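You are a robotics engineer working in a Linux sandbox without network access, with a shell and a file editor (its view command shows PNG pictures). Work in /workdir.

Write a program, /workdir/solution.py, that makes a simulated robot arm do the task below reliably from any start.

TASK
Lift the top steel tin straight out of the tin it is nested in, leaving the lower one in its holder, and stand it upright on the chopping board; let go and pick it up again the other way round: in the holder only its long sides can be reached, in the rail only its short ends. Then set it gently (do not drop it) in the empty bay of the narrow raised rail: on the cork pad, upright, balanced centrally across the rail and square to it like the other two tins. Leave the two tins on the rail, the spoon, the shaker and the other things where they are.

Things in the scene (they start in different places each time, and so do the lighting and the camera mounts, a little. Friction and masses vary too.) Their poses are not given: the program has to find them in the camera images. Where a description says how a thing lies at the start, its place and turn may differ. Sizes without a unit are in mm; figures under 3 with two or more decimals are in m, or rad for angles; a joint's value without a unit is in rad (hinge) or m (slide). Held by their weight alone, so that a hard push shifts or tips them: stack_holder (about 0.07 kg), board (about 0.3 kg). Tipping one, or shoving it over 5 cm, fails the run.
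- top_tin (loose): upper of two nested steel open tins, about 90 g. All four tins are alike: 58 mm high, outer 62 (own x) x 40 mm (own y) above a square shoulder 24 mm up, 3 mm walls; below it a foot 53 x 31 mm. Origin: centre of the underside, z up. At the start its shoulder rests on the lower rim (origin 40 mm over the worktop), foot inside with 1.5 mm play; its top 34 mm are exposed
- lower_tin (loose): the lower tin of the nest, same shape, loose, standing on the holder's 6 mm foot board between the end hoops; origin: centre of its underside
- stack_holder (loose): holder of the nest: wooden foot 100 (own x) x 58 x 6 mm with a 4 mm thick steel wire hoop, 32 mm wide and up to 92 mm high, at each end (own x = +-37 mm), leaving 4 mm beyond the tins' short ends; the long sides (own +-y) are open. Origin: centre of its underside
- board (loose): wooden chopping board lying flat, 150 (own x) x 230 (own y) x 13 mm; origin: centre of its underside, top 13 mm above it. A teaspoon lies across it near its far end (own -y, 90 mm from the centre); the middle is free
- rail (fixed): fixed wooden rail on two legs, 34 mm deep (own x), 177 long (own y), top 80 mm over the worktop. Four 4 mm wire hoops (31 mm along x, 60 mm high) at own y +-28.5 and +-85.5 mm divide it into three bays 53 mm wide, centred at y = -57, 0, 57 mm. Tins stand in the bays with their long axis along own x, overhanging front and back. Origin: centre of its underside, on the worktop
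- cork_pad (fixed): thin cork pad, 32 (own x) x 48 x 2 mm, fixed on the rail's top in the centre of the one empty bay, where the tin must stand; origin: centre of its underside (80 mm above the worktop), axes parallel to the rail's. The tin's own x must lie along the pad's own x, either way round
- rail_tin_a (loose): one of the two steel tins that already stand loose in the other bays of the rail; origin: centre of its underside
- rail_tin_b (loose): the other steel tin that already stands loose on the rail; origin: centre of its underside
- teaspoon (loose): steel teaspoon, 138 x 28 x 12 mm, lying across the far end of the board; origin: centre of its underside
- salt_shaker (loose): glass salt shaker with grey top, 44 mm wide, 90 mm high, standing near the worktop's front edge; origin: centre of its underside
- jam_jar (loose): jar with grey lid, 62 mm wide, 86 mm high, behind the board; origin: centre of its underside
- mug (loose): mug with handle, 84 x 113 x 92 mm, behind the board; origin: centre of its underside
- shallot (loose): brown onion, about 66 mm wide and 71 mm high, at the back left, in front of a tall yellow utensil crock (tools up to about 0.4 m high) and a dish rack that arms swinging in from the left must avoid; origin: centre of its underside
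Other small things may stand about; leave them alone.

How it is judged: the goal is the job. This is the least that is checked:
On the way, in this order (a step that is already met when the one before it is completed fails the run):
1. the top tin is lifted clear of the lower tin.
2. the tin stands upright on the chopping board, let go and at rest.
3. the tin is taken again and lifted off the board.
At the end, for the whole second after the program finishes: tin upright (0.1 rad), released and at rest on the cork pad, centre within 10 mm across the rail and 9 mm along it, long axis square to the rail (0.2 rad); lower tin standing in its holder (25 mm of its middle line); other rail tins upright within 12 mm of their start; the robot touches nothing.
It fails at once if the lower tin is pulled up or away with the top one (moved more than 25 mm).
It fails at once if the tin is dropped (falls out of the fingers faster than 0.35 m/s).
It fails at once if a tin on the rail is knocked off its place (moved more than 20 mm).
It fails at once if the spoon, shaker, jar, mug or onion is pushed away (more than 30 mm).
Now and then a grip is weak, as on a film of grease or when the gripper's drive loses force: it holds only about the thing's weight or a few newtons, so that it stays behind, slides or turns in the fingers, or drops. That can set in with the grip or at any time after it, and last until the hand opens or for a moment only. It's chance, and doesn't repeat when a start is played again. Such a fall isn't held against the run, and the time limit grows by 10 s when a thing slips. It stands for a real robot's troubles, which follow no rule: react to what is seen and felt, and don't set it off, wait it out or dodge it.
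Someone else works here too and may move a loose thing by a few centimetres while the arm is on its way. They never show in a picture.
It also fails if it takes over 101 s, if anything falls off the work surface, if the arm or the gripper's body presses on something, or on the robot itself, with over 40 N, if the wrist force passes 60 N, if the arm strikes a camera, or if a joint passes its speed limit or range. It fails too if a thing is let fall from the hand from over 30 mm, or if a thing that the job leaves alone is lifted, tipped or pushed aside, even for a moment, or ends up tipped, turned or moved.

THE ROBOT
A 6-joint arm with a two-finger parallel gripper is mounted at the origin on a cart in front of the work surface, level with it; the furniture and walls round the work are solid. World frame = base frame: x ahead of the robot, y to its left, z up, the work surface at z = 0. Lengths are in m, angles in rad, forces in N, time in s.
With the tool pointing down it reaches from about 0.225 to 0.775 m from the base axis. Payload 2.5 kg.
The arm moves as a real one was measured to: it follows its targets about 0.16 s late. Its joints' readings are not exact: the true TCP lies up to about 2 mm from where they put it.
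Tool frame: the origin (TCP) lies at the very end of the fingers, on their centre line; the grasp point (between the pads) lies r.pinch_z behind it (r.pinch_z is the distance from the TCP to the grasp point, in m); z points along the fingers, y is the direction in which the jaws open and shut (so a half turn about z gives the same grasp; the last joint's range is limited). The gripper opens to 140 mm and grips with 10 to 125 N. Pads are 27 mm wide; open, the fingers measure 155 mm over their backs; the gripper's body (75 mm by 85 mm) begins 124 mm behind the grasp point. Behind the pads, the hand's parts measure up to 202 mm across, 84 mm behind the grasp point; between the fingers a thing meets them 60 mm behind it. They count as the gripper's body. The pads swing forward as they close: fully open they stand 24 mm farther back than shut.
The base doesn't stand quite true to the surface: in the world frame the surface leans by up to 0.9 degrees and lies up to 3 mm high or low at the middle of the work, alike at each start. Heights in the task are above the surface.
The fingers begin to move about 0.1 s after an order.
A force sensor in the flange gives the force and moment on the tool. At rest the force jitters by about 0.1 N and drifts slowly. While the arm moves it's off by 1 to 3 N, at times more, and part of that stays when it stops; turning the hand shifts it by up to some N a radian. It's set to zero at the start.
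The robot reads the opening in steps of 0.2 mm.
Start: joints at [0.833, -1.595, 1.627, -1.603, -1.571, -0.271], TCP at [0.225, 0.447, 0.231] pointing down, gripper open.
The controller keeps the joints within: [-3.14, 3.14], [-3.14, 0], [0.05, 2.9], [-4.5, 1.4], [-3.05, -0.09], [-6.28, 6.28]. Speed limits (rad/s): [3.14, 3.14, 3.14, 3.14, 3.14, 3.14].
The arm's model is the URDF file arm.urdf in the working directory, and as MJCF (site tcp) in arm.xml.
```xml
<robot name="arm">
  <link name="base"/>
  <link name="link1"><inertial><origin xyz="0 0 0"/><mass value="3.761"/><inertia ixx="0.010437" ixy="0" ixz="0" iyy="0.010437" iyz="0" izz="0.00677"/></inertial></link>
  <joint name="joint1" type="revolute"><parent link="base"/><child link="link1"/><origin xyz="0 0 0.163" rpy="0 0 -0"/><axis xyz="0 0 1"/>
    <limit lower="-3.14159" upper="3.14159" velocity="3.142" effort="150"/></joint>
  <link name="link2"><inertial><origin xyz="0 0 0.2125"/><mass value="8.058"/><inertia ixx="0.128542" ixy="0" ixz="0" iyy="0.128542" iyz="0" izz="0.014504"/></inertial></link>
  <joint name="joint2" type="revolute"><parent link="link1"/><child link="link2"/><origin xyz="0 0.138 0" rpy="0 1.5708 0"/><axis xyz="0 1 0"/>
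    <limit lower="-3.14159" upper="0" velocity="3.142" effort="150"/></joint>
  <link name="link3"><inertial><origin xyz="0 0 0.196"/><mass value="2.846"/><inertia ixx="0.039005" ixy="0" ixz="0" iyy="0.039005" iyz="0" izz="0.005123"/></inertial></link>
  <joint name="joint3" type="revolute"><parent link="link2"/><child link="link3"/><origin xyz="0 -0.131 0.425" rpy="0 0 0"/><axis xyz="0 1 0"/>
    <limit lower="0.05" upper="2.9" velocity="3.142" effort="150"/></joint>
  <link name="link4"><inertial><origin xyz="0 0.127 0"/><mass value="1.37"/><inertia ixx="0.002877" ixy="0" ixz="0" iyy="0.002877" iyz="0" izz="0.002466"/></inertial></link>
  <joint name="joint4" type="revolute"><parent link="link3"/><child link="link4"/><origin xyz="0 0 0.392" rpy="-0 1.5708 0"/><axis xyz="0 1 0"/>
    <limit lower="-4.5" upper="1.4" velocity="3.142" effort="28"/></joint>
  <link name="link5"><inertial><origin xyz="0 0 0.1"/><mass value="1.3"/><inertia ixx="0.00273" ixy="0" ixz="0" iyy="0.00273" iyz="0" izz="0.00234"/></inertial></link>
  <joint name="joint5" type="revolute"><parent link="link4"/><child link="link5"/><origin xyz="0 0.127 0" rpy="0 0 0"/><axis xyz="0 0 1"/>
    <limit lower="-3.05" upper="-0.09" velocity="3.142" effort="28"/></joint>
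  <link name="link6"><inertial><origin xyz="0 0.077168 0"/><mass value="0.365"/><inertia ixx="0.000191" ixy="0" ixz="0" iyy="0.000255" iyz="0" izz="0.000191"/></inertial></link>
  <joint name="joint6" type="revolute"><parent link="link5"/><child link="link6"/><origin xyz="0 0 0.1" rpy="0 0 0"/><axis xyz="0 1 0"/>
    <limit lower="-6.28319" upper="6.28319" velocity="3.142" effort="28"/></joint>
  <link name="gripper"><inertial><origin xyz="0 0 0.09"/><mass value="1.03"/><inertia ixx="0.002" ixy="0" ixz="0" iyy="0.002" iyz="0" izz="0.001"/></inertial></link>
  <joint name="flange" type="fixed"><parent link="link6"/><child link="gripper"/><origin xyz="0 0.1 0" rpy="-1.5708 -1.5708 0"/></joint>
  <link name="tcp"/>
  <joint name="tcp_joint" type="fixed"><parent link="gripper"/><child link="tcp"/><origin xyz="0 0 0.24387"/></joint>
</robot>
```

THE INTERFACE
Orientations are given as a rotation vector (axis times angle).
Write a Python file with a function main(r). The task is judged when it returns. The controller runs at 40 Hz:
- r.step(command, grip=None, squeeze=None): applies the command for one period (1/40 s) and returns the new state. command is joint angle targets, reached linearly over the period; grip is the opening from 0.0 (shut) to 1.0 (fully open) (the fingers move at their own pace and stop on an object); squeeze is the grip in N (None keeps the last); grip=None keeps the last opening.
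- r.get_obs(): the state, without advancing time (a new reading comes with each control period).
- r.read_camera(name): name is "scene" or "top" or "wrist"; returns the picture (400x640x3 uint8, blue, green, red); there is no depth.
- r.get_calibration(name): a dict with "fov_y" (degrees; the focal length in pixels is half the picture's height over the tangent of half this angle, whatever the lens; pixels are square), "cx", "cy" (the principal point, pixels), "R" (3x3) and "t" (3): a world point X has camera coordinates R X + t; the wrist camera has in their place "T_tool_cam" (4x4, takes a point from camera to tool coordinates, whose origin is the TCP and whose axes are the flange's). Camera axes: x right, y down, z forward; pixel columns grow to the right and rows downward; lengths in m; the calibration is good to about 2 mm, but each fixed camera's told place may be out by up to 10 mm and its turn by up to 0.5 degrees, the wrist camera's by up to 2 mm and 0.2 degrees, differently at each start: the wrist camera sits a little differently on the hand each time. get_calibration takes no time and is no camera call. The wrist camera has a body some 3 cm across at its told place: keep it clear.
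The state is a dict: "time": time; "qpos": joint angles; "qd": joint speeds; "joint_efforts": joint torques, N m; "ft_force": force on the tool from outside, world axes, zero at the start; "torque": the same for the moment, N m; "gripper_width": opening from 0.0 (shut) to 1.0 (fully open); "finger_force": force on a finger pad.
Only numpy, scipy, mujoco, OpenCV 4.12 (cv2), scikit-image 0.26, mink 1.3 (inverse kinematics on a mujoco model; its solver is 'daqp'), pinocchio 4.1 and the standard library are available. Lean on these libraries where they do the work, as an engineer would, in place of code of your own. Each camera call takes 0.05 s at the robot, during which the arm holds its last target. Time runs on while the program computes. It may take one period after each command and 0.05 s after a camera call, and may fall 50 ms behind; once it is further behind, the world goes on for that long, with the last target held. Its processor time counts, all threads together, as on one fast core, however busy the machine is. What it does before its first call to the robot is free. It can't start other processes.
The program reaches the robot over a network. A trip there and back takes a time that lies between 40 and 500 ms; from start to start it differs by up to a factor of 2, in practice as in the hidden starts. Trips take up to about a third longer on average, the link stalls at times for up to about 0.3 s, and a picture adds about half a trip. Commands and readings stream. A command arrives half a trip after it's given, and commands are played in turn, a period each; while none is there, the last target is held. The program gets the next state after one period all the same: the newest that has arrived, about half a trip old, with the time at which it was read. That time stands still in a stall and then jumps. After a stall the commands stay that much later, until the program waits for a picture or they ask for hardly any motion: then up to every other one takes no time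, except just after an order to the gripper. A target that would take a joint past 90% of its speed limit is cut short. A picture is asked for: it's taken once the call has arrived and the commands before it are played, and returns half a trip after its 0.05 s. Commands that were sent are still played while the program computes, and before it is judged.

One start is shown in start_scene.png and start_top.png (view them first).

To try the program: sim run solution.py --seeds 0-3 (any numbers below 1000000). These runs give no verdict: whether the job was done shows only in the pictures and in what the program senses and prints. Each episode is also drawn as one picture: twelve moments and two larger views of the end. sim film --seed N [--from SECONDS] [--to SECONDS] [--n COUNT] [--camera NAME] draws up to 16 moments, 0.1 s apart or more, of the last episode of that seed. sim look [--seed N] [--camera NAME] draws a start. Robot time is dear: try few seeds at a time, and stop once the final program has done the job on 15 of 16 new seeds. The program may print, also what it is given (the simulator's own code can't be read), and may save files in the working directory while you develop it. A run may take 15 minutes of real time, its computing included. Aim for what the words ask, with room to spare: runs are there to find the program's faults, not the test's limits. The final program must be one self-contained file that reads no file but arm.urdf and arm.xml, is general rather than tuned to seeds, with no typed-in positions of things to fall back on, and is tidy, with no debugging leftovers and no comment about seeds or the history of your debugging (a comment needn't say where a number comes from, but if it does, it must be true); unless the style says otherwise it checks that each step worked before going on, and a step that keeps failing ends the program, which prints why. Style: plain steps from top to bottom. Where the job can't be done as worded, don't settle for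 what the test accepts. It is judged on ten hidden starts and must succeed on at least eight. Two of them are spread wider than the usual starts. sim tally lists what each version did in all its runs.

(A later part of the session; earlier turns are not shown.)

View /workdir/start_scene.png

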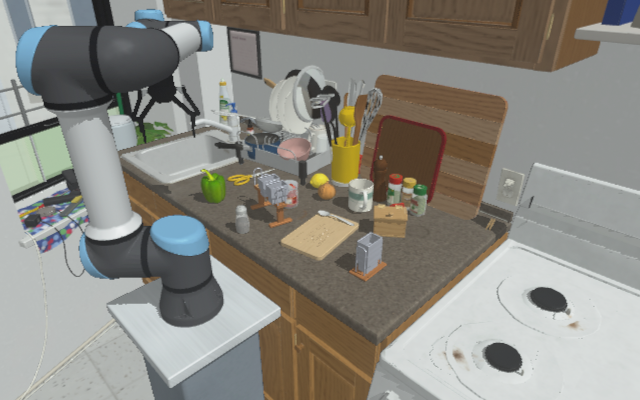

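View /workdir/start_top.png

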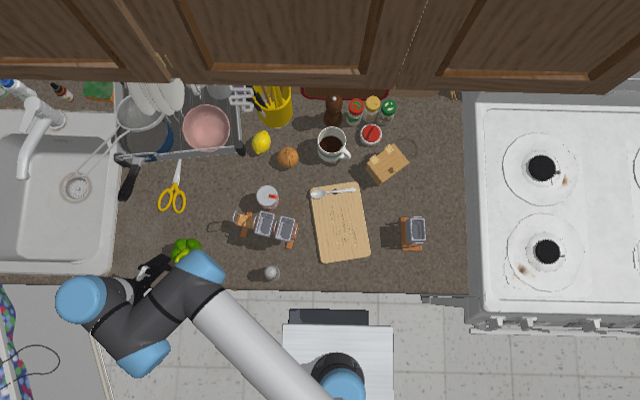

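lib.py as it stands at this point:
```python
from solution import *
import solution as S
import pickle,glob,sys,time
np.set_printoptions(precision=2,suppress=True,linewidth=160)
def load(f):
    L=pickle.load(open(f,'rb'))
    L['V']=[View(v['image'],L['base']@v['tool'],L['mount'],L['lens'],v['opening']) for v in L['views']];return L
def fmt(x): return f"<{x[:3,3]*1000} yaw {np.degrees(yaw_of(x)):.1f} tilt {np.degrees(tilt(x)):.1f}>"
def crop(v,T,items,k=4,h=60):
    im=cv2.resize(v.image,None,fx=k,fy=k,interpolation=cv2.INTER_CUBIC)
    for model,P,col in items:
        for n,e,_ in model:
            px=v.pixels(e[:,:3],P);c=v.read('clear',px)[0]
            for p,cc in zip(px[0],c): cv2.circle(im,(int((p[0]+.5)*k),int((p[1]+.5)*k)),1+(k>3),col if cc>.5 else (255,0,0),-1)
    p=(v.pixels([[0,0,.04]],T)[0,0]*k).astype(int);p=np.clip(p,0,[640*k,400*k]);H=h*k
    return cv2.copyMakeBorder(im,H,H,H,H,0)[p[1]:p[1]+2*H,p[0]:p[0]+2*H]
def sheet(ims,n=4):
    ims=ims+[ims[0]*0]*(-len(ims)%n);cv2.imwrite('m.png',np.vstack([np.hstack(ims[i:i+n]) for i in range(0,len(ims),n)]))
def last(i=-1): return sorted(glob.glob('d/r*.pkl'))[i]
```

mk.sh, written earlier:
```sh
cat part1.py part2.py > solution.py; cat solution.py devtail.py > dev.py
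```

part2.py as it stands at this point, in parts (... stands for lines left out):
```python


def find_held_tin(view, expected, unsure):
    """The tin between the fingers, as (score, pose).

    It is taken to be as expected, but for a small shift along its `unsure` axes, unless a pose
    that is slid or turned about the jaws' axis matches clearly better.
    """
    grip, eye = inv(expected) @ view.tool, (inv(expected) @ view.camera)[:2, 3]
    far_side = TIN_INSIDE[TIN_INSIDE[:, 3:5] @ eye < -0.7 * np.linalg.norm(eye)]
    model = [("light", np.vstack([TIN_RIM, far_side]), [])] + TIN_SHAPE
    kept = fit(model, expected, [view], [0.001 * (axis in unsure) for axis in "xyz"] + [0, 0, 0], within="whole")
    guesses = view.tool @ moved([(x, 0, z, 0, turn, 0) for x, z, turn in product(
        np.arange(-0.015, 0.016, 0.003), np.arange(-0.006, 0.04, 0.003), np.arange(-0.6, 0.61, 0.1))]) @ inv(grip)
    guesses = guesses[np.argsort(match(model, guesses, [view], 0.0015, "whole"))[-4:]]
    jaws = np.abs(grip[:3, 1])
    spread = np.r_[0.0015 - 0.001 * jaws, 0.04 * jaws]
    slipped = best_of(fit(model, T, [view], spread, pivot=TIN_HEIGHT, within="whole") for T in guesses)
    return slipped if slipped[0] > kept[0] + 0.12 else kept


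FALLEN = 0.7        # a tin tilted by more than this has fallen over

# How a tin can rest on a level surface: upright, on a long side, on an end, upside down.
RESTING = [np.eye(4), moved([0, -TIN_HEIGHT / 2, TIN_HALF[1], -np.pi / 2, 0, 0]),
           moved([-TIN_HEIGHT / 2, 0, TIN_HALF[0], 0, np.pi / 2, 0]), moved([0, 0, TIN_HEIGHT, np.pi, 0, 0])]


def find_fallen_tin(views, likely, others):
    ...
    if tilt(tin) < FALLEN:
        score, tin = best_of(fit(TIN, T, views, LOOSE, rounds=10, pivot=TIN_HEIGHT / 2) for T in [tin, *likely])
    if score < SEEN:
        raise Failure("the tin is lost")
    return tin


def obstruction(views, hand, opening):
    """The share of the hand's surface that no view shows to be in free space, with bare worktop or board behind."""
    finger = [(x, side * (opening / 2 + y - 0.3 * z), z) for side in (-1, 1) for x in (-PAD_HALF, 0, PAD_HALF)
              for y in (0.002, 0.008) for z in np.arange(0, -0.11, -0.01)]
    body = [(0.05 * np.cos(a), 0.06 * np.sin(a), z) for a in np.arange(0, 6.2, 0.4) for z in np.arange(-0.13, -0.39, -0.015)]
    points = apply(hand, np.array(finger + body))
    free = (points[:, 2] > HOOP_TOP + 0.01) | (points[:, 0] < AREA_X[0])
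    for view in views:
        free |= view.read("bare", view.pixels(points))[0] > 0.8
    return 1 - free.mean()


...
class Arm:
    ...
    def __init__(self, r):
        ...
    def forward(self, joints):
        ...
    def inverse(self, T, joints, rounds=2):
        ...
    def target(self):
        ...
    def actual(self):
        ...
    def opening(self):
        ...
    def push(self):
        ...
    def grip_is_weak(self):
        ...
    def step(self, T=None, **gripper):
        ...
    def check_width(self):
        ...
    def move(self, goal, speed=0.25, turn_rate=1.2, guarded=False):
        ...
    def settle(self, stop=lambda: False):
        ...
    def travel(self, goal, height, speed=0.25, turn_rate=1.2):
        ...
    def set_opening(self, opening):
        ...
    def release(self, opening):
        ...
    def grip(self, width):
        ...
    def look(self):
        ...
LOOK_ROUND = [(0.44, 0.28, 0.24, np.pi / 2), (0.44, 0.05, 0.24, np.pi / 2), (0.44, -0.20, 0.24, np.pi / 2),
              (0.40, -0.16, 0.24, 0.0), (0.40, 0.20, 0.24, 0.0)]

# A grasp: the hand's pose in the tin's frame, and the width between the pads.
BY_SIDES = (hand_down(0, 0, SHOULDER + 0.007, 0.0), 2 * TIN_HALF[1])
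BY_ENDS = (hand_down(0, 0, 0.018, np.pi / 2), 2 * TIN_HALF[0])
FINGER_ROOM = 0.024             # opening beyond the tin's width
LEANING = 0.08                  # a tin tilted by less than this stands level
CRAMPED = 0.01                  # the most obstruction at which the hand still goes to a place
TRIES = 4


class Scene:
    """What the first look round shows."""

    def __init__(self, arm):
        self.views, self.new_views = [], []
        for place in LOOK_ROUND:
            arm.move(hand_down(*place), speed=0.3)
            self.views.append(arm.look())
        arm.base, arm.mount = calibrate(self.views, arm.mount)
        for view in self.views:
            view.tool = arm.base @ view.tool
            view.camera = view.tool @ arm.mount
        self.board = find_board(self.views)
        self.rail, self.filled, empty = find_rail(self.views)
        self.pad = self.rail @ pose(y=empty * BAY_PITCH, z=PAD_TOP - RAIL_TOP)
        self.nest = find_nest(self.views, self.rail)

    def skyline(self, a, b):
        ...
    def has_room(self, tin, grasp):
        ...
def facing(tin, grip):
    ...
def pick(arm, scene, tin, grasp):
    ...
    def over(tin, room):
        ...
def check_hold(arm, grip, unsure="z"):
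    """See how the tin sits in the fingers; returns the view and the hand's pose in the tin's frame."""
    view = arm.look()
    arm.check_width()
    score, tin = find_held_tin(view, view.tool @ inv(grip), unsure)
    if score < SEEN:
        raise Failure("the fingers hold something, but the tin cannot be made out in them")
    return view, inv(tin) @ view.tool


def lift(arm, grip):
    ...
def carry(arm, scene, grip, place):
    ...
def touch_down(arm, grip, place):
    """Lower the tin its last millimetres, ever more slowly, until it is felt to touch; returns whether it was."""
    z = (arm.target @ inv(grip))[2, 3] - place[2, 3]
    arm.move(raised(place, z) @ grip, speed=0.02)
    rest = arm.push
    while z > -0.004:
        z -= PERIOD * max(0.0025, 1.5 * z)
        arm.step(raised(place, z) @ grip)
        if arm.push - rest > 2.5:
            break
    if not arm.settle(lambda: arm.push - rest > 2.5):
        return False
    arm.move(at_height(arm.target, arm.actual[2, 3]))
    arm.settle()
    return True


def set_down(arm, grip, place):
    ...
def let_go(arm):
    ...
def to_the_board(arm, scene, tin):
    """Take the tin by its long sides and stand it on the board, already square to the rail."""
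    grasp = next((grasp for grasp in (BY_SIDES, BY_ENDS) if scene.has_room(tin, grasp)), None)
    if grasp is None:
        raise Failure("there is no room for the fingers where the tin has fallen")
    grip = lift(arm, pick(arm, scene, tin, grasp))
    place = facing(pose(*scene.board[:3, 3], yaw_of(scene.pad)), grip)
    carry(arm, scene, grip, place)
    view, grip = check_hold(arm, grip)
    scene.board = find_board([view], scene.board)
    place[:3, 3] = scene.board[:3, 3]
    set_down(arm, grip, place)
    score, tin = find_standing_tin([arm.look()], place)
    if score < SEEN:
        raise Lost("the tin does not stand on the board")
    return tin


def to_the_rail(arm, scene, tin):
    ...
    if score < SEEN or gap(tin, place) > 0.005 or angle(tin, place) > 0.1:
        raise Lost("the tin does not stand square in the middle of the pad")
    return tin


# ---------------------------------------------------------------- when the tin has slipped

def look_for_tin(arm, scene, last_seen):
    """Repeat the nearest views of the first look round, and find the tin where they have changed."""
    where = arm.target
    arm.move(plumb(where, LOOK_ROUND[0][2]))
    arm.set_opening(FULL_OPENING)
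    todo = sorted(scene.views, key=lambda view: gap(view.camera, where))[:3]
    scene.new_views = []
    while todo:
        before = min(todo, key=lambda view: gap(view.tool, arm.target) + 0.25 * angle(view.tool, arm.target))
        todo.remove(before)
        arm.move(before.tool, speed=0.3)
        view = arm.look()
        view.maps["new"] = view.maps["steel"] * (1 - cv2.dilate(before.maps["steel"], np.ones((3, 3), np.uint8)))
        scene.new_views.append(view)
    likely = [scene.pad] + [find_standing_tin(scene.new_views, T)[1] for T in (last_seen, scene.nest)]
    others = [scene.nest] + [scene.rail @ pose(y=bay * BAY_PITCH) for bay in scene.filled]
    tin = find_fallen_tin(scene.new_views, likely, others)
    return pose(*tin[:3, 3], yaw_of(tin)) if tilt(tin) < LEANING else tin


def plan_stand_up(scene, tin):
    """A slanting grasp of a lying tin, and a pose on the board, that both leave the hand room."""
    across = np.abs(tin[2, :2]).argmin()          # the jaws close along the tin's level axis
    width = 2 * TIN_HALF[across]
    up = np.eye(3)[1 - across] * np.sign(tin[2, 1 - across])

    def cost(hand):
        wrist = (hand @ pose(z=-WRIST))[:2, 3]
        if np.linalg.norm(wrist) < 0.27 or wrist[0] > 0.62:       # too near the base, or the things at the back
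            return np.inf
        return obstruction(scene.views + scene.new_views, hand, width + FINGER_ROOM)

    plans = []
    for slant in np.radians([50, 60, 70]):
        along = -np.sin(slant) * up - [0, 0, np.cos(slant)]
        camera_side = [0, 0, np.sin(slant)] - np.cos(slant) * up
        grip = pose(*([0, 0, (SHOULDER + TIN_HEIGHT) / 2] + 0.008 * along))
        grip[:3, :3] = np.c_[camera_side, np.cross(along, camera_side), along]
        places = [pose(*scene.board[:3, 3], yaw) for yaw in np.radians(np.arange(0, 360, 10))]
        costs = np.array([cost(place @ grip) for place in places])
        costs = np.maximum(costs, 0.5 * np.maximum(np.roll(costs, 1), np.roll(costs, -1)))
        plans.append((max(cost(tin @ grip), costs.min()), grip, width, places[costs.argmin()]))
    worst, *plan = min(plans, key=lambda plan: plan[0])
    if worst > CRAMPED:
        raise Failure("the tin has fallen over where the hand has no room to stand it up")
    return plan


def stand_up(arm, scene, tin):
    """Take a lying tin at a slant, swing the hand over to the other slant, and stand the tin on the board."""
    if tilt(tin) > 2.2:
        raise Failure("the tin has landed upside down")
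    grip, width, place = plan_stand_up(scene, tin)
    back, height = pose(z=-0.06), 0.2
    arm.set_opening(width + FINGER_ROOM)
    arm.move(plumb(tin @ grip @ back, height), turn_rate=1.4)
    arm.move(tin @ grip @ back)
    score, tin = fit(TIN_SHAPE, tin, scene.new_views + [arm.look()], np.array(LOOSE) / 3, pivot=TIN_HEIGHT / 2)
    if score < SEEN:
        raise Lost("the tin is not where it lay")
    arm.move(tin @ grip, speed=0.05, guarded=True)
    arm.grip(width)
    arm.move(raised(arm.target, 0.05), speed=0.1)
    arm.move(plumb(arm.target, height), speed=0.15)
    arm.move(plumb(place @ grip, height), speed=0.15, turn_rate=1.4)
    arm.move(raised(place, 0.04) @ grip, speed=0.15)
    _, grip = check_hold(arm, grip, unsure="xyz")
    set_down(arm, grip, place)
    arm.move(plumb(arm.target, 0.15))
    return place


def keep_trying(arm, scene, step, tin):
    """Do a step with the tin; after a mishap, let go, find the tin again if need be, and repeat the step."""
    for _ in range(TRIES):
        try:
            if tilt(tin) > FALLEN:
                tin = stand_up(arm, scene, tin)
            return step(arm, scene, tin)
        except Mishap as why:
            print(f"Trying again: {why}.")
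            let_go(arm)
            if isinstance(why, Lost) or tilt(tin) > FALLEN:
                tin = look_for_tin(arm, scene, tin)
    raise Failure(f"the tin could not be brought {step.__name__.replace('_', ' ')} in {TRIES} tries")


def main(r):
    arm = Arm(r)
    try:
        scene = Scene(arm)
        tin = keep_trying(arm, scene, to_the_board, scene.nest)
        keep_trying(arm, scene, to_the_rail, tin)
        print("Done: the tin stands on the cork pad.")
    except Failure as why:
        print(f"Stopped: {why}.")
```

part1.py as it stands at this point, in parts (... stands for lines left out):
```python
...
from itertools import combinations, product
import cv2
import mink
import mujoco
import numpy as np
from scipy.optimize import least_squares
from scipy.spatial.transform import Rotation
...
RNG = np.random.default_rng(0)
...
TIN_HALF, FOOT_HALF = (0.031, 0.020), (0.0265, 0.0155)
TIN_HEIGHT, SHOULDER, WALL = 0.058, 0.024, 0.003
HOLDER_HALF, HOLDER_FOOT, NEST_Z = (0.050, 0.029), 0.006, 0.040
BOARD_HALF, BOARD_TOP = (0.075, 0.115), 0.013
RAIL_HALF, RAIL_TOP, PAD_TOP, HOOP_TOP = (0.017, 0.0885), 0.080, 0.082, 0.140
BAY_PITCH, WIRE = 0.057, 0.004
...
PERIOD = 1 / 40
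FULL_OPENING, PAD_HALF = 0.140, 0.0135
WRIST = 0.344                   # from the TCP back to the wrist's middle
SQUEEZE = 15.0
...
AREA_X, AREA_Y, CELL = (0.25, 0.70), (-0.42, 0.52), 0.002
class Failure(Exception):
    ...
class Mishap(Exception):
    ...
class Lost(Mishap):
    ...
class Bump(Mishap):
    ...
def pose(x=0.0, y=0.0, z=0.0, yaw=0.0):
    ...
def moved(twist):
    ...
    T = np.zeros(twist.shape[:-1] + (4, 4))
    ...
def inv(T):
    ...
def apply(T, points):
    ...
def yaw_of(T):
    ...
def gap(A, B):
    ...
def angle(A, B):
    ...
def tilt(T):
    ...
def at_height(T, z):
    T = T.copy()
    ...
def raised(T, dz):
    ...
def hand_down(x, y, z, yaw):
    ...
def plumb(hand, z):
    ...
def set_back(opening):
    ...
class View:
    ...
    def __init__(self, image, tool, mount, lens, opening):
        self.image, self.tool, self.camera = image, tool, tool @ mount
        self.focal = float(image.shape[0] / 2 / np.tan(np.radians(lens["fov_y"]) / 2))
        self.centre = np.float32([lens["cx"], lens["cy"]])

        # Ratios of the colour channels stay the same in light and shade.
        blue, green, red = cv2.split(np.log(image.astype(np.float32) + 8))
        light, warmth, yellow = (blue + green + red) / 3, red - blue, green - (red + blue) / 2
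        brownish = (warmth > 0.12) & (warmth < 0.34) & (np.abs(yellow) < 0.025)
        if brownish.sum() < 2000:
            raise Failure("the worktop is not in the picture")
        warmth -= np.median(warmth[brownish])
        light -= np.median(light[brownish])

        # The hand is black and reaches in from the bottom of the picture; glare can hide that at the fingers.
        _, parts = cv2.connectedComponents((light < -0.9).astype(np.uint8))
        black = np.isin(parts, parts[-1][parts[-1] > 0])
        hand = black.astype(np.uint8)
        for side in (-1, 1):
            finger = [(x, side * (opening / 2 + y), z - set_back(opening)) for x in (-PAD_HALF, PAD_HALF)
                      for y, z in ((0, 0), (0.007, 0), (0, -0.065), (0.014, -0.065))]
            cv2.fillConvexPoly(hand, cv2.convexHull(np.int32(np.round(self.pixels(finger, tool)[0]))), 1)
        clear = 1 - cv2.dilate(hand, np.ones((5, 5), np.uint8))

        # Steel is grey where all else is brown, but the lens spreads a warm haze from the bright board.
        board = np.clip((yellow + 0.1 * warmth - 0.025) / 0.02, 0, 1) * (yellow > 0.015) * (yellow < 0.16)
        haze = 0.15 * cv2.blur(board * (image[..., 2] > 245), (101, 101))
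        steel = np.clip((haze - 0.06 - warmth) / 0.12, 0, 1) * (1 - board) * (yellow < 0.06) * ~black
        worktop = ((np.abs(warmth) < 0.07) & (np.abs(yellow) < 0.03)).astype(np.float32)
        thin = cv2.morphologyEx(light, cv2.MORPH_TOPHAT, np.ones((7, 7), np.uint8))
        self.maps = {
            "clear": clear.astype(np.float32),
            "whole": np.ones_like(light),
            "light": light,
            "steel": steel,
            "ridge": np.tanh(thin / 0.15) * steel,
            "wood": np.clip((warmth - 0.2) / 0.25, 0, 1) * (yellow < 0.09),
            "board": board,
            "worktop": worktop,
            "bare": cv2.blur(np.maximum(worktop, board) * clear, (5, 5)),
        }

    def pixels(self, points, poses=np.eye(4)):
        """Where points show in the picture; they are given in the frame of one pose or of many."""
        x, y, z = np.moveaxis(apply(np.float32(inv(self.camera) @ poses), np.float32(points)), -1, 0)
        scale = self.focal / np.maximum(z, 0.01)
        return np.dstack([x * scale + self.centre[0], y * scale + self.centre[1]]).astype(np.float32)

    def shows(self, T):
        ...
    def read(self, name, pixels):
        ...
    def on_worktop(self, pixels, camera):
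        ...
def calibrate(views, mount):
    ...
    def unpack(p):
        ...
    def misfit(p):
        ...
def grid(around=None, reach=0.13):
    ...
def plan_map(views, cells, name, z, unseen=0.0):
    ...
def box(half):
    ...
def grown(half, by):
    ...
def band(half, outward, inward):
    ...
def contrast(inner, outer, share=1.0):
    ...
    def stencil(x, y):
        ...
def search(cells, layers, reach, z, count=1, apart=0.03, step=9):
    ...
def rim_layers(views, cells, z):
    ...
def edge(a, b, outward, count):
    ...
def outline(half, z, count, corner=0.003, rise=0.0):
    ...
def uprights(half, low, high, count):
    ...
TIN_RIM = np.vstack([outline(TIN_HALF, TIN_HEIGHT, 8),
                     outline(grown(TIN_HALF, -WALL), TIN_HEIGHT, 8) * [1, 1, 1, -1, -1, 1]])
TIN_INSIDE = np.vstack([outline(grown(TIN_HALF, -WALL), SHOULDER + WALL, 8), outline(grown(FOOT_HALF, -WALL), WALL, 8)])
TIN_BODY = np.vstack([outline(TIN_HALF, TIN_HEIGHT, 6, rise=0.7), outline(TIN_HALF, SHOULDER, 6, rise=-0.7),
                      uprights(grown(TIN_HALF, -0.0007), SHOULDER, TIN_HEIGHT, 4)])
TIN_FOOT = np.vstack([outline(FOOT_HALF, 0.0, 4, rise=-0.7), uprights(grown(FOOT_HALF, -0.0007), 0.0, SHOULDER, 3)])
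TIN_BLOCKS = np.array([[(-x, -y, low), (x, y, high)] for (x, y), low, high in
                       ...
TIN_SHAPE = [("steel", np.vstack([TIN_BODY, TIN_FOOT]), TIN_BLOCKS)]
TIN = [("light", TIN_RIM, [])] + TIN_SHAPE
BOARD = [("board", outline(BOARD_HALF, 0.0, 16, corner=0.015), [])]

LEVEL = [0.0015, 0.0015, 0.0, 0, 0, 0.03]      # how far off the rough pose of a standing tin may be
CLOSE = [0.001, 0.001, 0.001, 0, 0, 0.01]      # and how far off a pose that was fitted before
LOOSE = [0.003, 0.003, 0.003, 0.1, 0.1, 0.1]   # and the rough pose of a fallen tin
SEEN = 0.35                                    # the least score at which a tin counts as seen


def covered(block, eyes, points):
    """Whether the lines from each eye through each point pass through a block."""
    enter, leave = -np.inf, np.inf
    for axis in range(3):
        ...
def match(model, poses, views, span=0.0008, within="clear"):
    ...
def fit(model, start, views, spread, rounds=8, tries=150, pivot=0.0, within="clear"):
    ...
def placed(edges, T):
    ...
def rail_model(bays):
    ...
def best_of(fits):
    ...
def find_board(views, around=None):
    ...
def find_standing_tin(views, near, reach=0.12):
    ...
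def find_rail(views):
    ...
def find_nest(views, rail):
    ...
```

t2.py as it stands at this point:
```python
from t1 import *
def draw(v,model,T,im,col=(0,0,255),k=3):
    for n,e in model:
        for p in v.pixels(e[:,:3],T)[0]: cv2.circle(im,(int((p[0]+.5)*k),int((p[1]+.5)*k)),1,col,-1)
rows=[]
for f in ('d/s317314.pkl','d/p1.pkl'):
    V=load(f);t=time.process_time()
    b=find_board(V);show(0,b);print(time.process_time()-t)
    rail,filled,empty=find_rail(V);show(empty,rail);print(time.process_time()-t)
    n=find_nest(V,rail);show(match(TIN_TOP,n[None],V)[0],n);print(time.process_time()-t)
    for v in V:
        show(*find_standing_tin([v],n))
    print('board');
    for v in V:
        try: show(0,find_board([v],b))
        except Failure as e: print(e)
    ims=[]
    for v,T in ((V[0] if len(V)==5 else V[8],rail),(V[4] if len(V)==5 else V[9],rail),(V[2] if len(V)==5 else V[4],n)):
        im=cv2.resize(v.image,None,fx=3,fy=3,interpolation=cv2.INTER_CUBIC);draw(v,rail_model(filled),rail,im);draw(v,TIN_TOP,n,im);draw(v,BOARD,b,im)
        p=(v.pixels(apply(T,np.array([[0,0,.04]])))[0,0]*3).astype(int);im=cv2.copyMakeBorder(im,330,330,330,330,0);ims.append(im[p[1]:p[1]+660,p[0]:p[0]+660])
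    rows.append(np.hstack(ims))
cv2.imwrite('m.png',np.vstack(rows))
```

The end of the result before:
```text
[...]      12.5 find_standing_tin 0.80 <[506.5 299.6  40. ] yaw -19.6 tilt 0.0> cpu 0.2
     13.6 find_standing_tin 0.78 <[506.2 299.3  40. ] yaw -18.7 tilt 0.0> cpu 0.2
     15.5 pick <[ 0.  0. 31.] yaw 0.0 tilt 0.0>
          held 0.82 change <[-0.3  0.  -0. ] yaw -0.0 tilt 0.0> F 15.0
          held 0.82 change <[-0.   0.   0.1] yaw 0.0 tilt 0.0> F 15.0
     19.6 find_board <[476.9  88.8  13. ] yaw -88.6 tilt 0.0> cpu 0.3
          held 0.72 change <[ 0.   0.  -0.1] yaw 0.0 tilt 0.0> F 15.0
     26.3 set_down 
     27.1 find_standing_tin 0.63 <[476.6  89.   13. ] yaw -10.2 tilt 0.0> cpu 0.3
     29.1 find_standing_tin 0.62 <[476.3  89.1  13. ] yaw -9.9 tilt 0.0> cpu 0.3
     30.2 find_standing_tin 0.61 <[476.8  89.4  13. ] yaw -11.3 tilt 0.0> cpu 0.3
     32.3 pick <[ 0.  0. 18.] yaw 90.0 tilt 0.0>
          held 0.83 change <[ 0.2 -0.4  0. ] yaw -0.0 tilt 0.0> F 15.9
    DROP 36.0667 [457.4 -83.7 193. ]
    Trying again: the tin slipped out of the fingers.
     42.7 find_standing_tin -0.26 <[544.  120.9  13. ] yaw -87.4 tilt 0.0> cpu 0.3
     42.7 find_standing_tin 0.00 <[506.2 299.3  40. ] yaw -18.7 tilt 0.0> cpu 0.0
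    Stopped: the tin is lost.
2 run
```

```bash
cd /workdir; python -c "
from lib import *
L=load('d/r073831_9428.pkl');print([fmt(v.tool) for v in L['V'][-3:]]);sheet([v.image for v in L['V'][-3:]],2)"; sim film --seed 2 --from 28 --to 44 --n 12 --camera scene
```

View /workdir/m.png

```bash
cd /workdir; cp $(ls -t pics/part* | head -1) f.png
```

View /workdir/f.png

```text
['<[ 438.38 -200.49  245.  ] yaw 90.0 tilt 179.6>', '<[438.37  49.5  245.54] yaw 90.0 tilt 179.6>', '<[ 398.37 -160.47  244.83] yaw 0.0 tilt 179.6>']
picture: /workdir/pics/part_1_2.png
```

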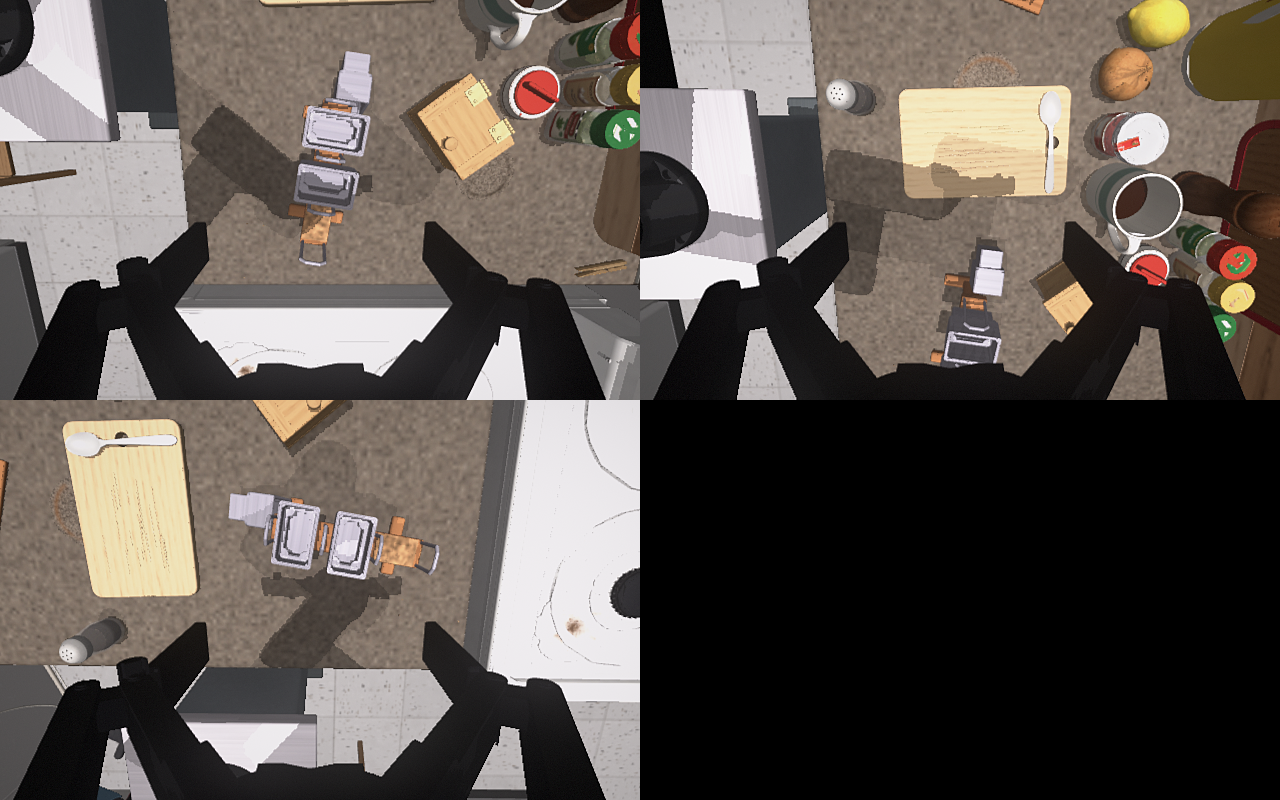

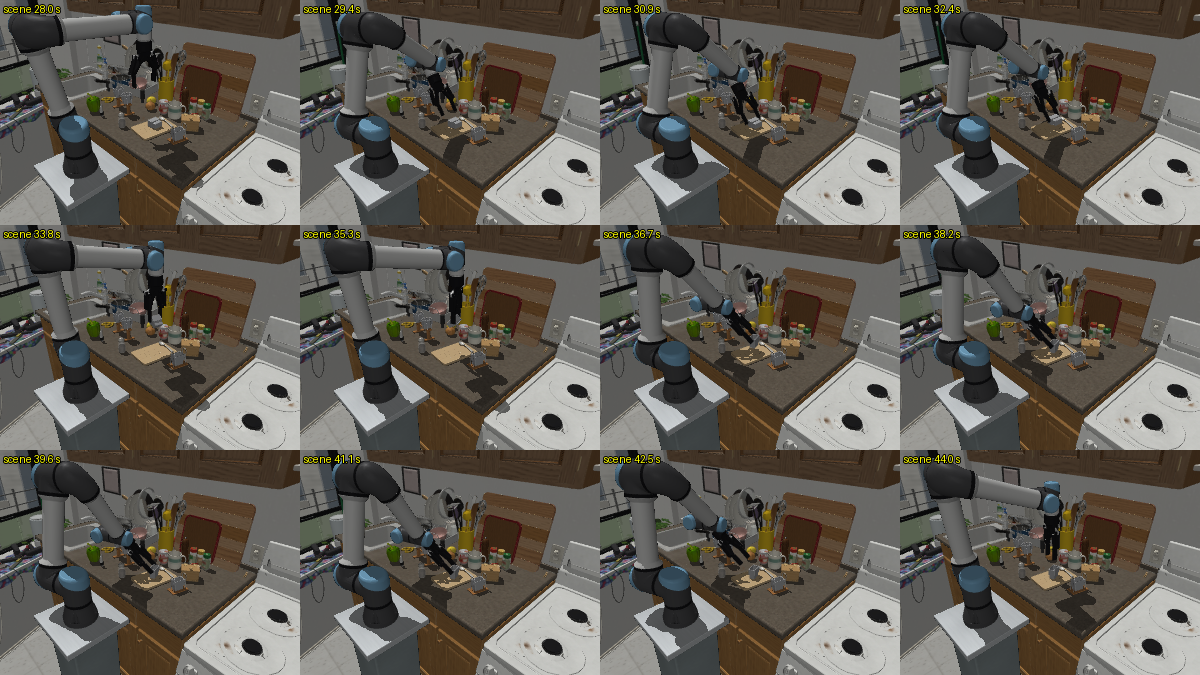

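```bash
cd /workdir; cat > t7.py <<'E'
from lib import *
L=load(sys.argv[1]);V=L['V'];N=V[-3:]
for v in N:
    b=min(V[:5],key=lambda w:gap(w.tool,v.tool)+angle(w.tool,v.tool));v.maps["new"] = v.maps["steel"] * (1 - cv2.dilate(b.maps["steel"], np.ones((3, 3), np.uint8)))
ev={n:out for t,n,k,a,out in L['ev']}
rail,filled,e=ev['find_rail'];nest=ev['find_nest'];pad=rail@pose(y=e*.057,z=.002)
f0=S.fit
def f(*a,**k):
    o=f0(*a,**k);print(fmt(a[1]),'->',round(o[0],2),fmt(o[1]));return o
S.fit=f
cells=grid()
for z in (0,.013,.082):
    new=cv2.blur(plan_map(N,cells,'new',z+.025),(21,21));print(new.max(),cells[np.unravel_index(new.argmax(),new.shape)]*1000)
T=find_fallen_tin(N,[pad,nest],[nest]+[rail@pose(y=b*.057) for b in filled]);print(fmt(T))
sheet([crop(v,T,[(TIN_SHAPE,T,(0,0,255))]) for v in N],3)
E
python t7.py d/r073831_9428.pkl
```

```text
0.92503166 [484. -80.]
0.9207184 [484. -82.]
0.64159155 [478. -82.]
<[ 484. -123.   44.] yaw 90.0 tilt 90.0> -> 0.02 <[ 483.89 -125.28   48.93] yaw -17.6 tilt 92.8>
<[484. -82.  13.] yaw 75.0 tilt 0.0> -> 0.0 <[478.76 -98.46   1.01] yaw 80.9 tilt 7.7>
<[484. -80.   0.] yaw 90.0 tilt 0.0> -> 0.05 <[485.67 -85.11  -2.18] yaw 82.3 tilt 2.8>
<[ 484. -121.   31.] yaw 90.0 tilt 90.0> -> 0.2 <[ 477.7  -127.47   19.92] yaw 69.4 tilt 77.0>
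<[484. -80.  58.] yaw 90.0 tilt 180.0> -> 0.09 <[480.77 -79.22  58.  ] yaw 81.5 tilt 174.7>
<[484. -82.  71.] yaw 90.0 tilt 180.0> -> 0.0 <[484.94 -82.12  65.76] yaw 78.8 tilt 175.8>
<[484. -53.  44.] yaw -90.0 tilt 90.0> -> 0.2 <[488.24 -52.04  32.55] yaw 71.7 tilt 92.8>
<[484. -51.  31.] yaw -90.0 tilt 90.0> -> 0.18 <[486.84 -54.55  29.04] yaw -111.8 tilt 85.5>
Traceback (most recent call last):
  File "/workdir/t7.py", line 14, in <module>
    T=find_fallen_tin(N,[pad,nest],[nest]+[rail@pose(y=b*.057) for b in filled]);print(fmt(T))
  File "/workdir/solution.py", line 490, in find_fallen_tin
    raise Failure("the tin is lost")
solution.Failure: the tin is lost
```

```bash
cd /workdir; python - <<'E'
s=open('part2.py').read()
a=s.index('FALLEN = 0.7');b=s.index('def obstruction')
s=s[:a]+'''def resting(up):
    """The tin lying or standing with its middle over the origin and its own direction `up` upward."""
    T = pose(z=np.abs(up) @ [*TIN_HALF, TIN_HEIGHT / 2])
    T[:3, :3] = Rotation.align_vectors([[0, 0, 1]], [up])[0].as_matrix()
    return T @ pose(z=-TIN_HEIGHT / 2)


def fit_fallen(tin, views, level=False):
    """Refine the pose of a fallen tin by its outline, if `level` only along the surface it lies on."""
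    up = np.abs(tin[2, :3]).round()
    spread = np.r_[0.003 * (1 - up), 0.1 * up] if level else [0.0015] * 3 + [0.05] * 3
    return fit(TIN_SHAPE, tin, views, spread, tries=200, pivot=TIN_HEIGHT / 2, within="telling")


def find_fallen_tin(views, others):
    """A tin in any attitude where the views show new steel, away from the other tins, as (score, pose)."""
    cells, fits = grid(), []
    elsewhere = np.all([np.linalg.norm(cells - T[:2, 3], axis=-1) > 0.025 for T in others], axis=0)
    shifts = np.arange(-0.012, 0.013, 0.006)
    for z in (0.0, BOARD_TOP, PAD_TOP):
        new = cv2.blur(plan_map(views, cells, "new", z + 0.025), (21, 21)) * elsewhere
        x, y = cells[np.unravel_index(new.argmax(), new.shape)]
        if new.max() < 0.4:
            continue
        places = moved([(x + dx, y + dy, z, 0, 0, yaw) for dx, dy in product(shifts, repeat=2)
                        for yaw in np.radians(np.arange(0, 180, 15))])
        for up in np.vstack([np.eye(3), -np.eye(3)]):
            guesses = places @ resting(up)
            guess = guesses[match(TIN_SHAPE, guesses, views, 0.004, "telling").argmax()]
            fits.append(fit_fallen(guess, views, level=True))
    fits.sort(key=lambda scored: -scored[0])
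    return best_of(fits[:1] + [fit_fallen(T, views) for _, T in fits[:4]] + [(0.0, np.eye(4))])


'''+s[b:]
a=s.index('def look_for_tin');b=s.index('def keep_trying')
s=s[:a]+'''def look_for_tin(arm, scene, last_seen):
    """Repeat the nearest views of the first look round, and find the tin where they have changed."""
    where = arm.target
    arm.move(plumb(where, LOOK_ROUND[0][2]))
    arm.set_opening(FULL_OPENING)
    todo = sorted(scene.views, key=lambda view: gap(view.camera, where))[:3]
    views = scene.new_views = []
    while todo:
        before = min(todo, key=lambda view: gap(view.tool, arm.target) + 0.25 * angle(view.tool, arm.target))
        todo.remove(before)
        arm.move(before.tool, speed=0.3)
        views.append(arm.look())
        views[-1].compare_with(before)

    for place in (scene.pad, scene.nest, pose(*last_seen[:3, 3])):
        score, tin = find_standing_tin(views, place, 0.055 if place is scene.pad else 0.1)
        if score > WELL_SEEN and all(gap(tin, T) > 0.02 for T in scene.rail_tins):
            return tin
    score, tin = find_fallen_tin(views, [scene.nest] + scene.rail_tins)
    if score < SEEN or tilt(tin) < FALLEN:      # it may also sit askew in the nest or the bay
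        askew = [place @ moved([0, 0, 0.008, *turn, 0]) for place in (scene.pad, scene.nest)
                 for turn in 0.25 * np.array([(0, 0), (1, 0), (-1, 0), (0, 1), (0, -1)])]
        score, tin = best_of(fit(TIN, T, views, LOOSE, rounds=10, pivot=TIN_HEIGHT / 2) for T in [tin] + askew)
    if score < SEEN:
        raise Failure("the tin is lost")
    return pose(*tin[:3, 3], yaw_of(tin)) if tilt(tin) < LEANING else tin


def plan_stand_up(scene, tin):
    """A grasp of a lying tin and a pose on the board that both leave the hand room: (grip, width, place).

    The pose is upright if the hand can slant in over the tin's open end; if not, the tin is
    laid down again so that it can.
    """
    across = np.abs(tin[2, :2]).argmin()          # the jaws close along the tin's level axis
    width = 2 * TIN_HALF[across]
    up, opening = np.eye(3)[1 - across] * np.sign(tin[2, 1 - across]), np.eye(3)[2]

    def slanted(degrees):
        """The hand's pose in the tin's frame, at an angle to the tin's own axis."""
        sin, cos = np.sin(np.radians(degrees)), np.cos(np.radians(degrees))
        along, camera_side = -sin * up - cos * opening, sin * opening - cos * up
        grip = pose(*((SHOULDER + TIN_HEIGHT) / 2 * opening + 0.008 * along))
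        grip[:3, :3] = np.c_[camera_side, np.cross(along, camera_side), along]
        return grip

    def cost(hand):
        wrist = (hand @ pose(z=-WRIST))[:2, 3]
        if np.linalg.norm(wrist) < 0.27 or wrist[0] > 0.62:       # too near the base, or the things at the back
            return np.inf
        return obstruction(scene.views + scene.new_views, hand, width + FINGER_ROOM)

    for slant, new_up in [(50, opening), (60, opening), (70, opening), (90, up), (110, up), (125, up)]:
        grip = slanted(slant)
        if cost(tin @ grip) > CRAMPED:
            continue
        places = [pose(*scene.board[:3, 3], yaw) @ resting(new_up) for yaw in np.radians(np.arange(0, 360, 10))]
        costs = np.array([max(cost(place @ grip), cost(place @ slanted(min(slant, 50)))) for place in places])
        costs = np.max([costs, np.roll(costs, 1), np.roll(costs, -1)], axis=0)
        turns = np.array([angle(plumb(place @ grip, 0), plumb(tin @ grip, 0)) for place in places])
        best = np.argmin(costs + 0.001 * turns)
        if costs[best] <= CRAMPED:
            return grip, width, places[best]
    raise Failure("the tin has fallen over where the hand has no room to take it")


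def stand_up(arm, scene, tin):
    """Take a lying tin at a slant, swing the hand over to the other slant, and stand the tin on the board."""
    if tilt(tin) > np.pi - FALLEN:
        raise Failure("the tin has landed upside down")
    grip, width, place = plan_stand_up(scene, tin)
    back, height = pose(z=-0.06), 0.2
    arm.set_opening(width + FINGER_ROOM)
    arm.move(plumb(tin @ grip @ back, height), turn_rate=1.4)
    arm.move(tin @ grip @ back)
    score, tin = fit_fallen(tin, scene.new_views + [arm.look()])
    if score < SEEN:
        raise Lost("the tin is not where it lay")
    arm.move(tin @ grip, speed=0.05, guarded=True)
    arm.grip(width)
    arm.move(arm.target @ back, speed=0.1)
    arm.move(plumb(arm.target, height), speed=0.15)
    arm.move(plumb(place @ grip, height), speed=0.15, turn_rate=1.4)
    arm.move(raised(place, 0.03) @ grip, speed=0.15)
    if tilt(place) > FALLEN:
        touch_down(arm, grip, place)
        let_go(arm)
        scene.new_views = [arm.look()]
    else:
        _, grip = check_hold(arm, grip, unsure="xyz")
        set_down(arm, grip, place)
    arm.move(plumb(arm.target, 0.15))
    return place


'''+s[b:]
s=s.replace('''            if tilt(tin) > FALLEN:
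                tin = stand_up(arm, scene, tin)
            return step(arm, scene, tin)
''','''            while tilt(tin) > FALLEN:
                tin = stand_up(arm, scene, tin)
            return step(arm, scene, tin)
''')
s=s.replace('''        self.rail, self.filled, empty = find_rail(self.views)
''','''        self.rail, filled, empty = find_rail(self.views)
        self.rail_tins = [self.rail @ pose(y=bay * BAY_PITCH) for bay in filled]
''')
s=s.replace('''LEANING = 0.08                  # a tin tilted by less than this stands level
''','''LEANING, FALLEN = 0.08, 0.7     # the tilts beyond which a tin no longer stands level, and has fallen over
''')
s=s.replace('''    grasp = next((grasp for''','''    if gap(tin, scene.board) < 0.002 and tilt(tin) < LEANING:       # it was stood up there after a fall
        return tin
    grasp = next((grasp for''')
s=s.replace("z -= PERIOD * max(0.0025, 1.5 * z)","z -= PERIOD * np.clip(1.5 * z, 0.0025, 0.03)")
open('part2.py','w').write(s)
s=open('part1.py').read()
s=s.replace('''            "whole": np''','''            "telling": clear.astype(np.float32),
            "whole": np''').replace('''    def pixels(''','''    def compare_with(self, before):
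        """Mark the steel that an earlier view from here lacks, and discount what may stand in front of it."""
        new = self.maps["steel"] * (1 - cv2.dilate(before.maps["steel"], np.ones((3, 3), np.uint8)))
        self.maps["new"] = new
        self.maps["telling"] *= np.maximum(new, before.maps["bare"]) > 0.5

    def pixels(''')
s=s.replace("SEEN = 0.35                                    # the least score at which a tin counts as seen","SEEN, WELL_SEEN = 0.3, 0.45                    # the least scores at which a tin counts as seen")
open('part1.py','w').write(s)
E
sh mk.sh; cat > t7.py <<'E'
from lib import *
ims=[]
for fn in sys.argv[1:]:
  L=load(fn);V=L['V']
  k=[k for t,n,k,a,o in L['ev'] if n=='look_for_tin'] or [len(V)];N=V[k[0]-3:k[0]]
  for v in N: v.compare_with(min(V[:5],key=lambda w:gap(w.tool,v.tool)+angle(w.tool,v.tool)))
  ev={n:out for t,n,k,a,out in L['ev'][::-1]}
  rail,filled,e=ev['find_rail'];nest=ev['find_nest'];pad=rail@pose(y=e*.057,z=.002)
  f0=S.fit
  def f(*a,**k):
    o=f0(*a,**k);o[0]>.3 and print('  ',round(o[0],2),fmt(o[1]),o[1][2,:3]);return o
  S.fit=f;c=time.process_time()
  s,T=find_fallen_tin(N,[nest]+[rail@pose(y=b*.057) for b in filled]);print(s,fmt(T),time.process_time()-c);S.fit=f0
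  class sc: views=V[:5];new_views=N;board=ev['find_board']
  c=time.process_time()
  try:
    g,w,p=plan_stand_up(sc,T);print('plan',fmt(T@g),w,fmt(p),fmt(p@g),time.process_time()-c)
    if tilt(p)>.7: g,w,p2=plan_stand_up(sc,p);print('plan',fmt(p@g),w,fmt(p2),fmt(p2@g))
  except Failure as e: print(e)
  ims+=[crop(v,T,[(TIN_SHAPE,T,(0,0,255))]) for v in N]
sheet(ims,3)
E
python t7.py d/r073831_9428.pkl d/r073831_10163.pkl
```

View /workdir/m.png

```text
   0.34 <[486.76 -55.15  27.92] yaw 77.8 tilt 83.3> [0.99 0.01 0.12]
   0.31 <[ 475.98 -135.16   43.45] yaw -68.5 tilt 95.8> [-0.99 -0.06 -0.1 ]
   0.32 <[486.99 -57.78  38.54] yaw 103.4 tilt 84.8> [ 1.   -0.04  0.09]
0.3390064537525177 <[486.76 -55.15  27.92] yaw 77.8 tilt 83.3> 1.8942517470000002
plan <[481.55 -96.47  24.75] yaw -97.1 tilt 173.3> 0.04 <[482.48 117.85  44.  ] yaw 80.0 tilt 90.0> <[475.36  77.47  36.  ] yaw -100.0 tilt 180.0> 0.19109595699999993
plan <[476.25  82.54  37.87] yaw -100.0 tilt 140.0> 0.04 <[477.44  89.29  13.  ] yaw 80.0 tilt 0.0> <[476.38  83.26  48.86] yaw -100.0 tilt 130.0>
   0.6 <[472.48 -27.95  33.  ] yaw -4.4 tilt 90.0> [-0. -1.  0.]
   0.33 <[475.72  10.19  71.  ] yaw -5.8 tilt 180.0> [ 0.  0. -1.]
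   0.61 <[472.45 -27.98  32.3 ] yaw -4.5 tilt 89.9> [ 0.01 -1.    0.  ]
   0.42 <[474.65  11.62  69.39] yaw -4.9 tilt 176.8> [ 0.04  0.04 -1.  ]
   0.48 <[472.72 -26.56  26.6 ] yaw -4.3 tilt 89.0> [ 0.02 -1.    0.02]
   0.44 <[472.75 -25.96  25.61] yaw 175.6 tilt 90.5> [-0.02  1.   -0.01]
0.6083236932754517 <[472.45 -27.98  32.3 ] yaw -4.5 tilt 89.9> 1.9061965620000008
plan <[475.28   7.77  26.22] yaw 85.1 tilt 140.1> 0.062 <[467.19   1.9   13.  ] yaw -40.0 tilt 0.0> <[471.13   6.6   48.86] yaw 50.0 tilt 130.0> 0.0813381530000008
```

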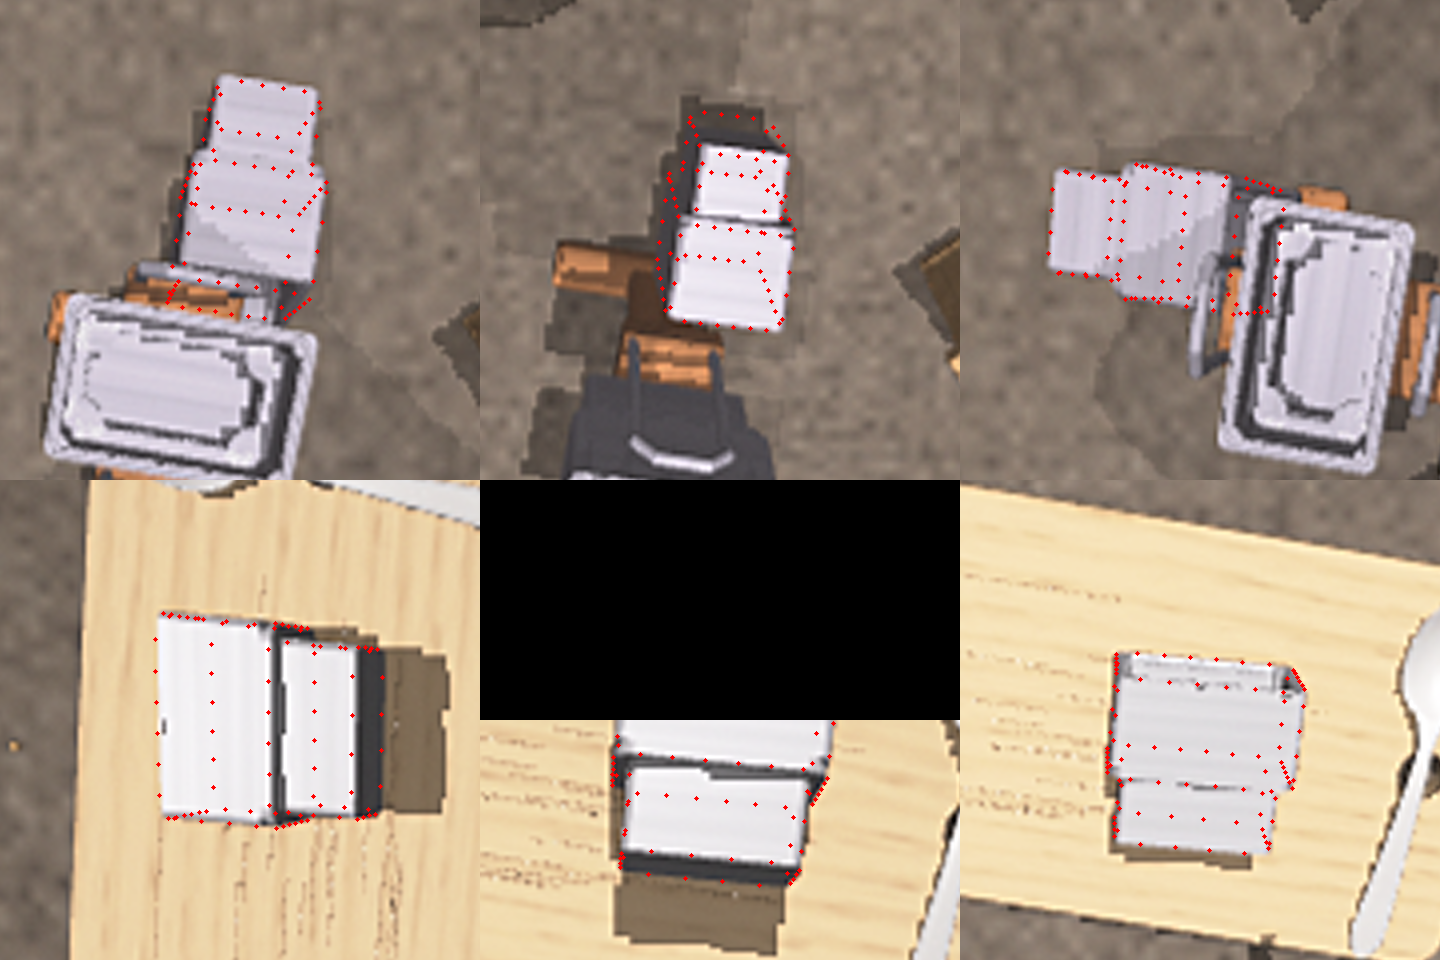

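```bash
cd /workdir; cat > t8.py <<'E'
from lib import *
for fn in sorted(glob.glob('d/r*.pkl')):
  L=load(fn);a=[];b=[]
  for t,n,k,args,out in L['ev']:
    if n=='find_held_tin':
        v=L['V'][k-1];l=v.maps['light'];m=np.zeros(l.shape,np.uint8)
        cv2.fillConvexPoly(m,cv2.convexHull(np.int32(v.pixels(TIN_BODY[:,:3],out[1])[0])),1);m=cv2.erode(m,np.ones((9,9)))
        a.append(np.percentile(l[m>0],3));f=cv2.erode(1-v.maps['clear'],np.ones((11,11)))>0;b.append(np.percentile(l[f],[50,97]))
  print(fn,np.min(a).round(2),np.max(b,0))
E
python t8.py
python - <<'E'
s=open('part2.py').read()
s=s.replace('''def fit_fallen(tin, views, level=False):
    """Refine the pose of a fallen tin by its outline, if `level` only along the surface it lies on."""
    up = np.abs(tin[2, :3]).round()
    spread = np.r_[0.003 * (1 - up), 0.1 * up] if level else [0.0015] * 3 + [0.05] * 3
    return fit(TIN_SHAPE, tin, views, spread, tries=200, pivot=TIN_HEIGHT / 2, within="telling")
''','''def fit_fallen(tin, views, spread, rounds=12, tries=250):
    """Refine the pose of a fallen tin by its outline alone."""
    return fit(TIN_SHAPE, tin, views, spread, rounds, tries, pivot=TIN_HEIGHT / 2, within="telling")
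''').replace("fit_fallen(guess, views, level=True)","fit_fallen(guess, views, np.r_[0.003 * (1 - np.abs(up)), 0.1 * np.abs(up)], 6, 80)")
s=s.replace("[fit_fallen(T, views) for _, T in fits[:4]]","[fit_fallen(T, views, LOOSE) for _, T in fits[:5]]").replace("fit_fallen(tin, scene.new_views + [arm.look()])","fit_fallen(tin, scene.new_views + [arm.look()], np.divide(LOOSE, 3))")
open('part2.py','w').write(s)
E
sh mk.sh; python t7.py d/r073831_9428.pkl d/r073831_10163.pkl
```

```text
d/r072509_9441.pkl -0.32 [-1.45 -0.79]
d/r072925_9428.pkl -0.59 [-1.15 -0.9 ]
d/r072926_10163.pkl -0.48 [-1.51 -0.95]
d/r072926_8811.pkl -0.29 [-1.63 -0.95]
d/r072926_9253.pkl -0.83 [-2.02 -1.06]
d/r073218_12437.pkl -0.56 [-1.9  -0.97]
d/r073218_6202.pkl -0.55 [-1.88 -1.26]
d/r073218_6749.pkl -0.6 [-1.94 -1.2 ]
d/r073218_9866.pkl -0.41 [-1.2  -0.53]
d/r073358_8034.pkl -0.21 [-1.56 -1.37]
d/r073359_7856.pkl -0.35 [-1.38 -1.05]
d/r073831_10163.pkl -0.48 [-1.51 -0.93]
d/r073831_9428.pkl -0.57 [-1.55 -0.98]
   0.6 <[486.21 -58.08  25.47] yaw 76.5 tilt 75.3> [0.97 0.02 0.25]
   0.35 <[ 477.06 -136.21   45.19] yaw -100.0 tilt 103.8> [-0.97  0.02 -0.24]
   0.59 <[486.31 -57.94  26.14] yaw 75.7 tilt 75.0> [0.97 0.03 0.26]
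   0.32 <[ 476.76 -135.74   38.28] yaw -100.7 tilt 97.5> [-0.99  0.01 -0.13]
0.6033924221992493 <[486.21 -58.08  25.47] yaw 76.5 tilt 75.3> 1.314652374
plan <[480.87 -95.25  28.18] yaw -98.7 tilt 164.7> 0.04 <[477.44  89.29  13.  ] yaw 110.0 tilt 0.0> <[479.81  82.78  50.  ] yaw -70.0 tilt 120.0> 0.043343587000000294
   0.6 <[472.42 -27.95  33.  ] yaw -4.4 tilt 90.0> [-0. -1.  0.]
   0.33 <[475.72  10.11  71.  ] yaw -5.9 tilt 180.0> [ 0.  0. -1.]
   0.61 <[472.44 -28.    32.23] yaw -4.4 tilt 89.7> [ 0.01 -1.    0.01]
   0.4 <[474.64   5.4   68.1 ] yaw -5.0 tilt 167.1> [ 0.02 -0.22 -0.97]
   0.6 <[472.5  -27.9   32.47] yaw -4.4 tilt 90.5> [ 0.01 -1.   -0.01]
   0.59 <[472.53 -27.68  31.88] yaw 175.6 tilt 91.7> [-0.01  1.   -0.03]
0.6097554564476013 <[472.44 -28.    32.23] yaw -4.4 tilt 89.7> 0.7375777380000006
plan <[475.25   7.78  26.28] yaw 85.3 tilt 140.3> 0.062 <[467.19   1.9   13.  ] yaw -40.0 tilt 0.0> <[471.13   6.6   48.86] yaw 50.0 tilt 130.0> 0.04057342900000016
```

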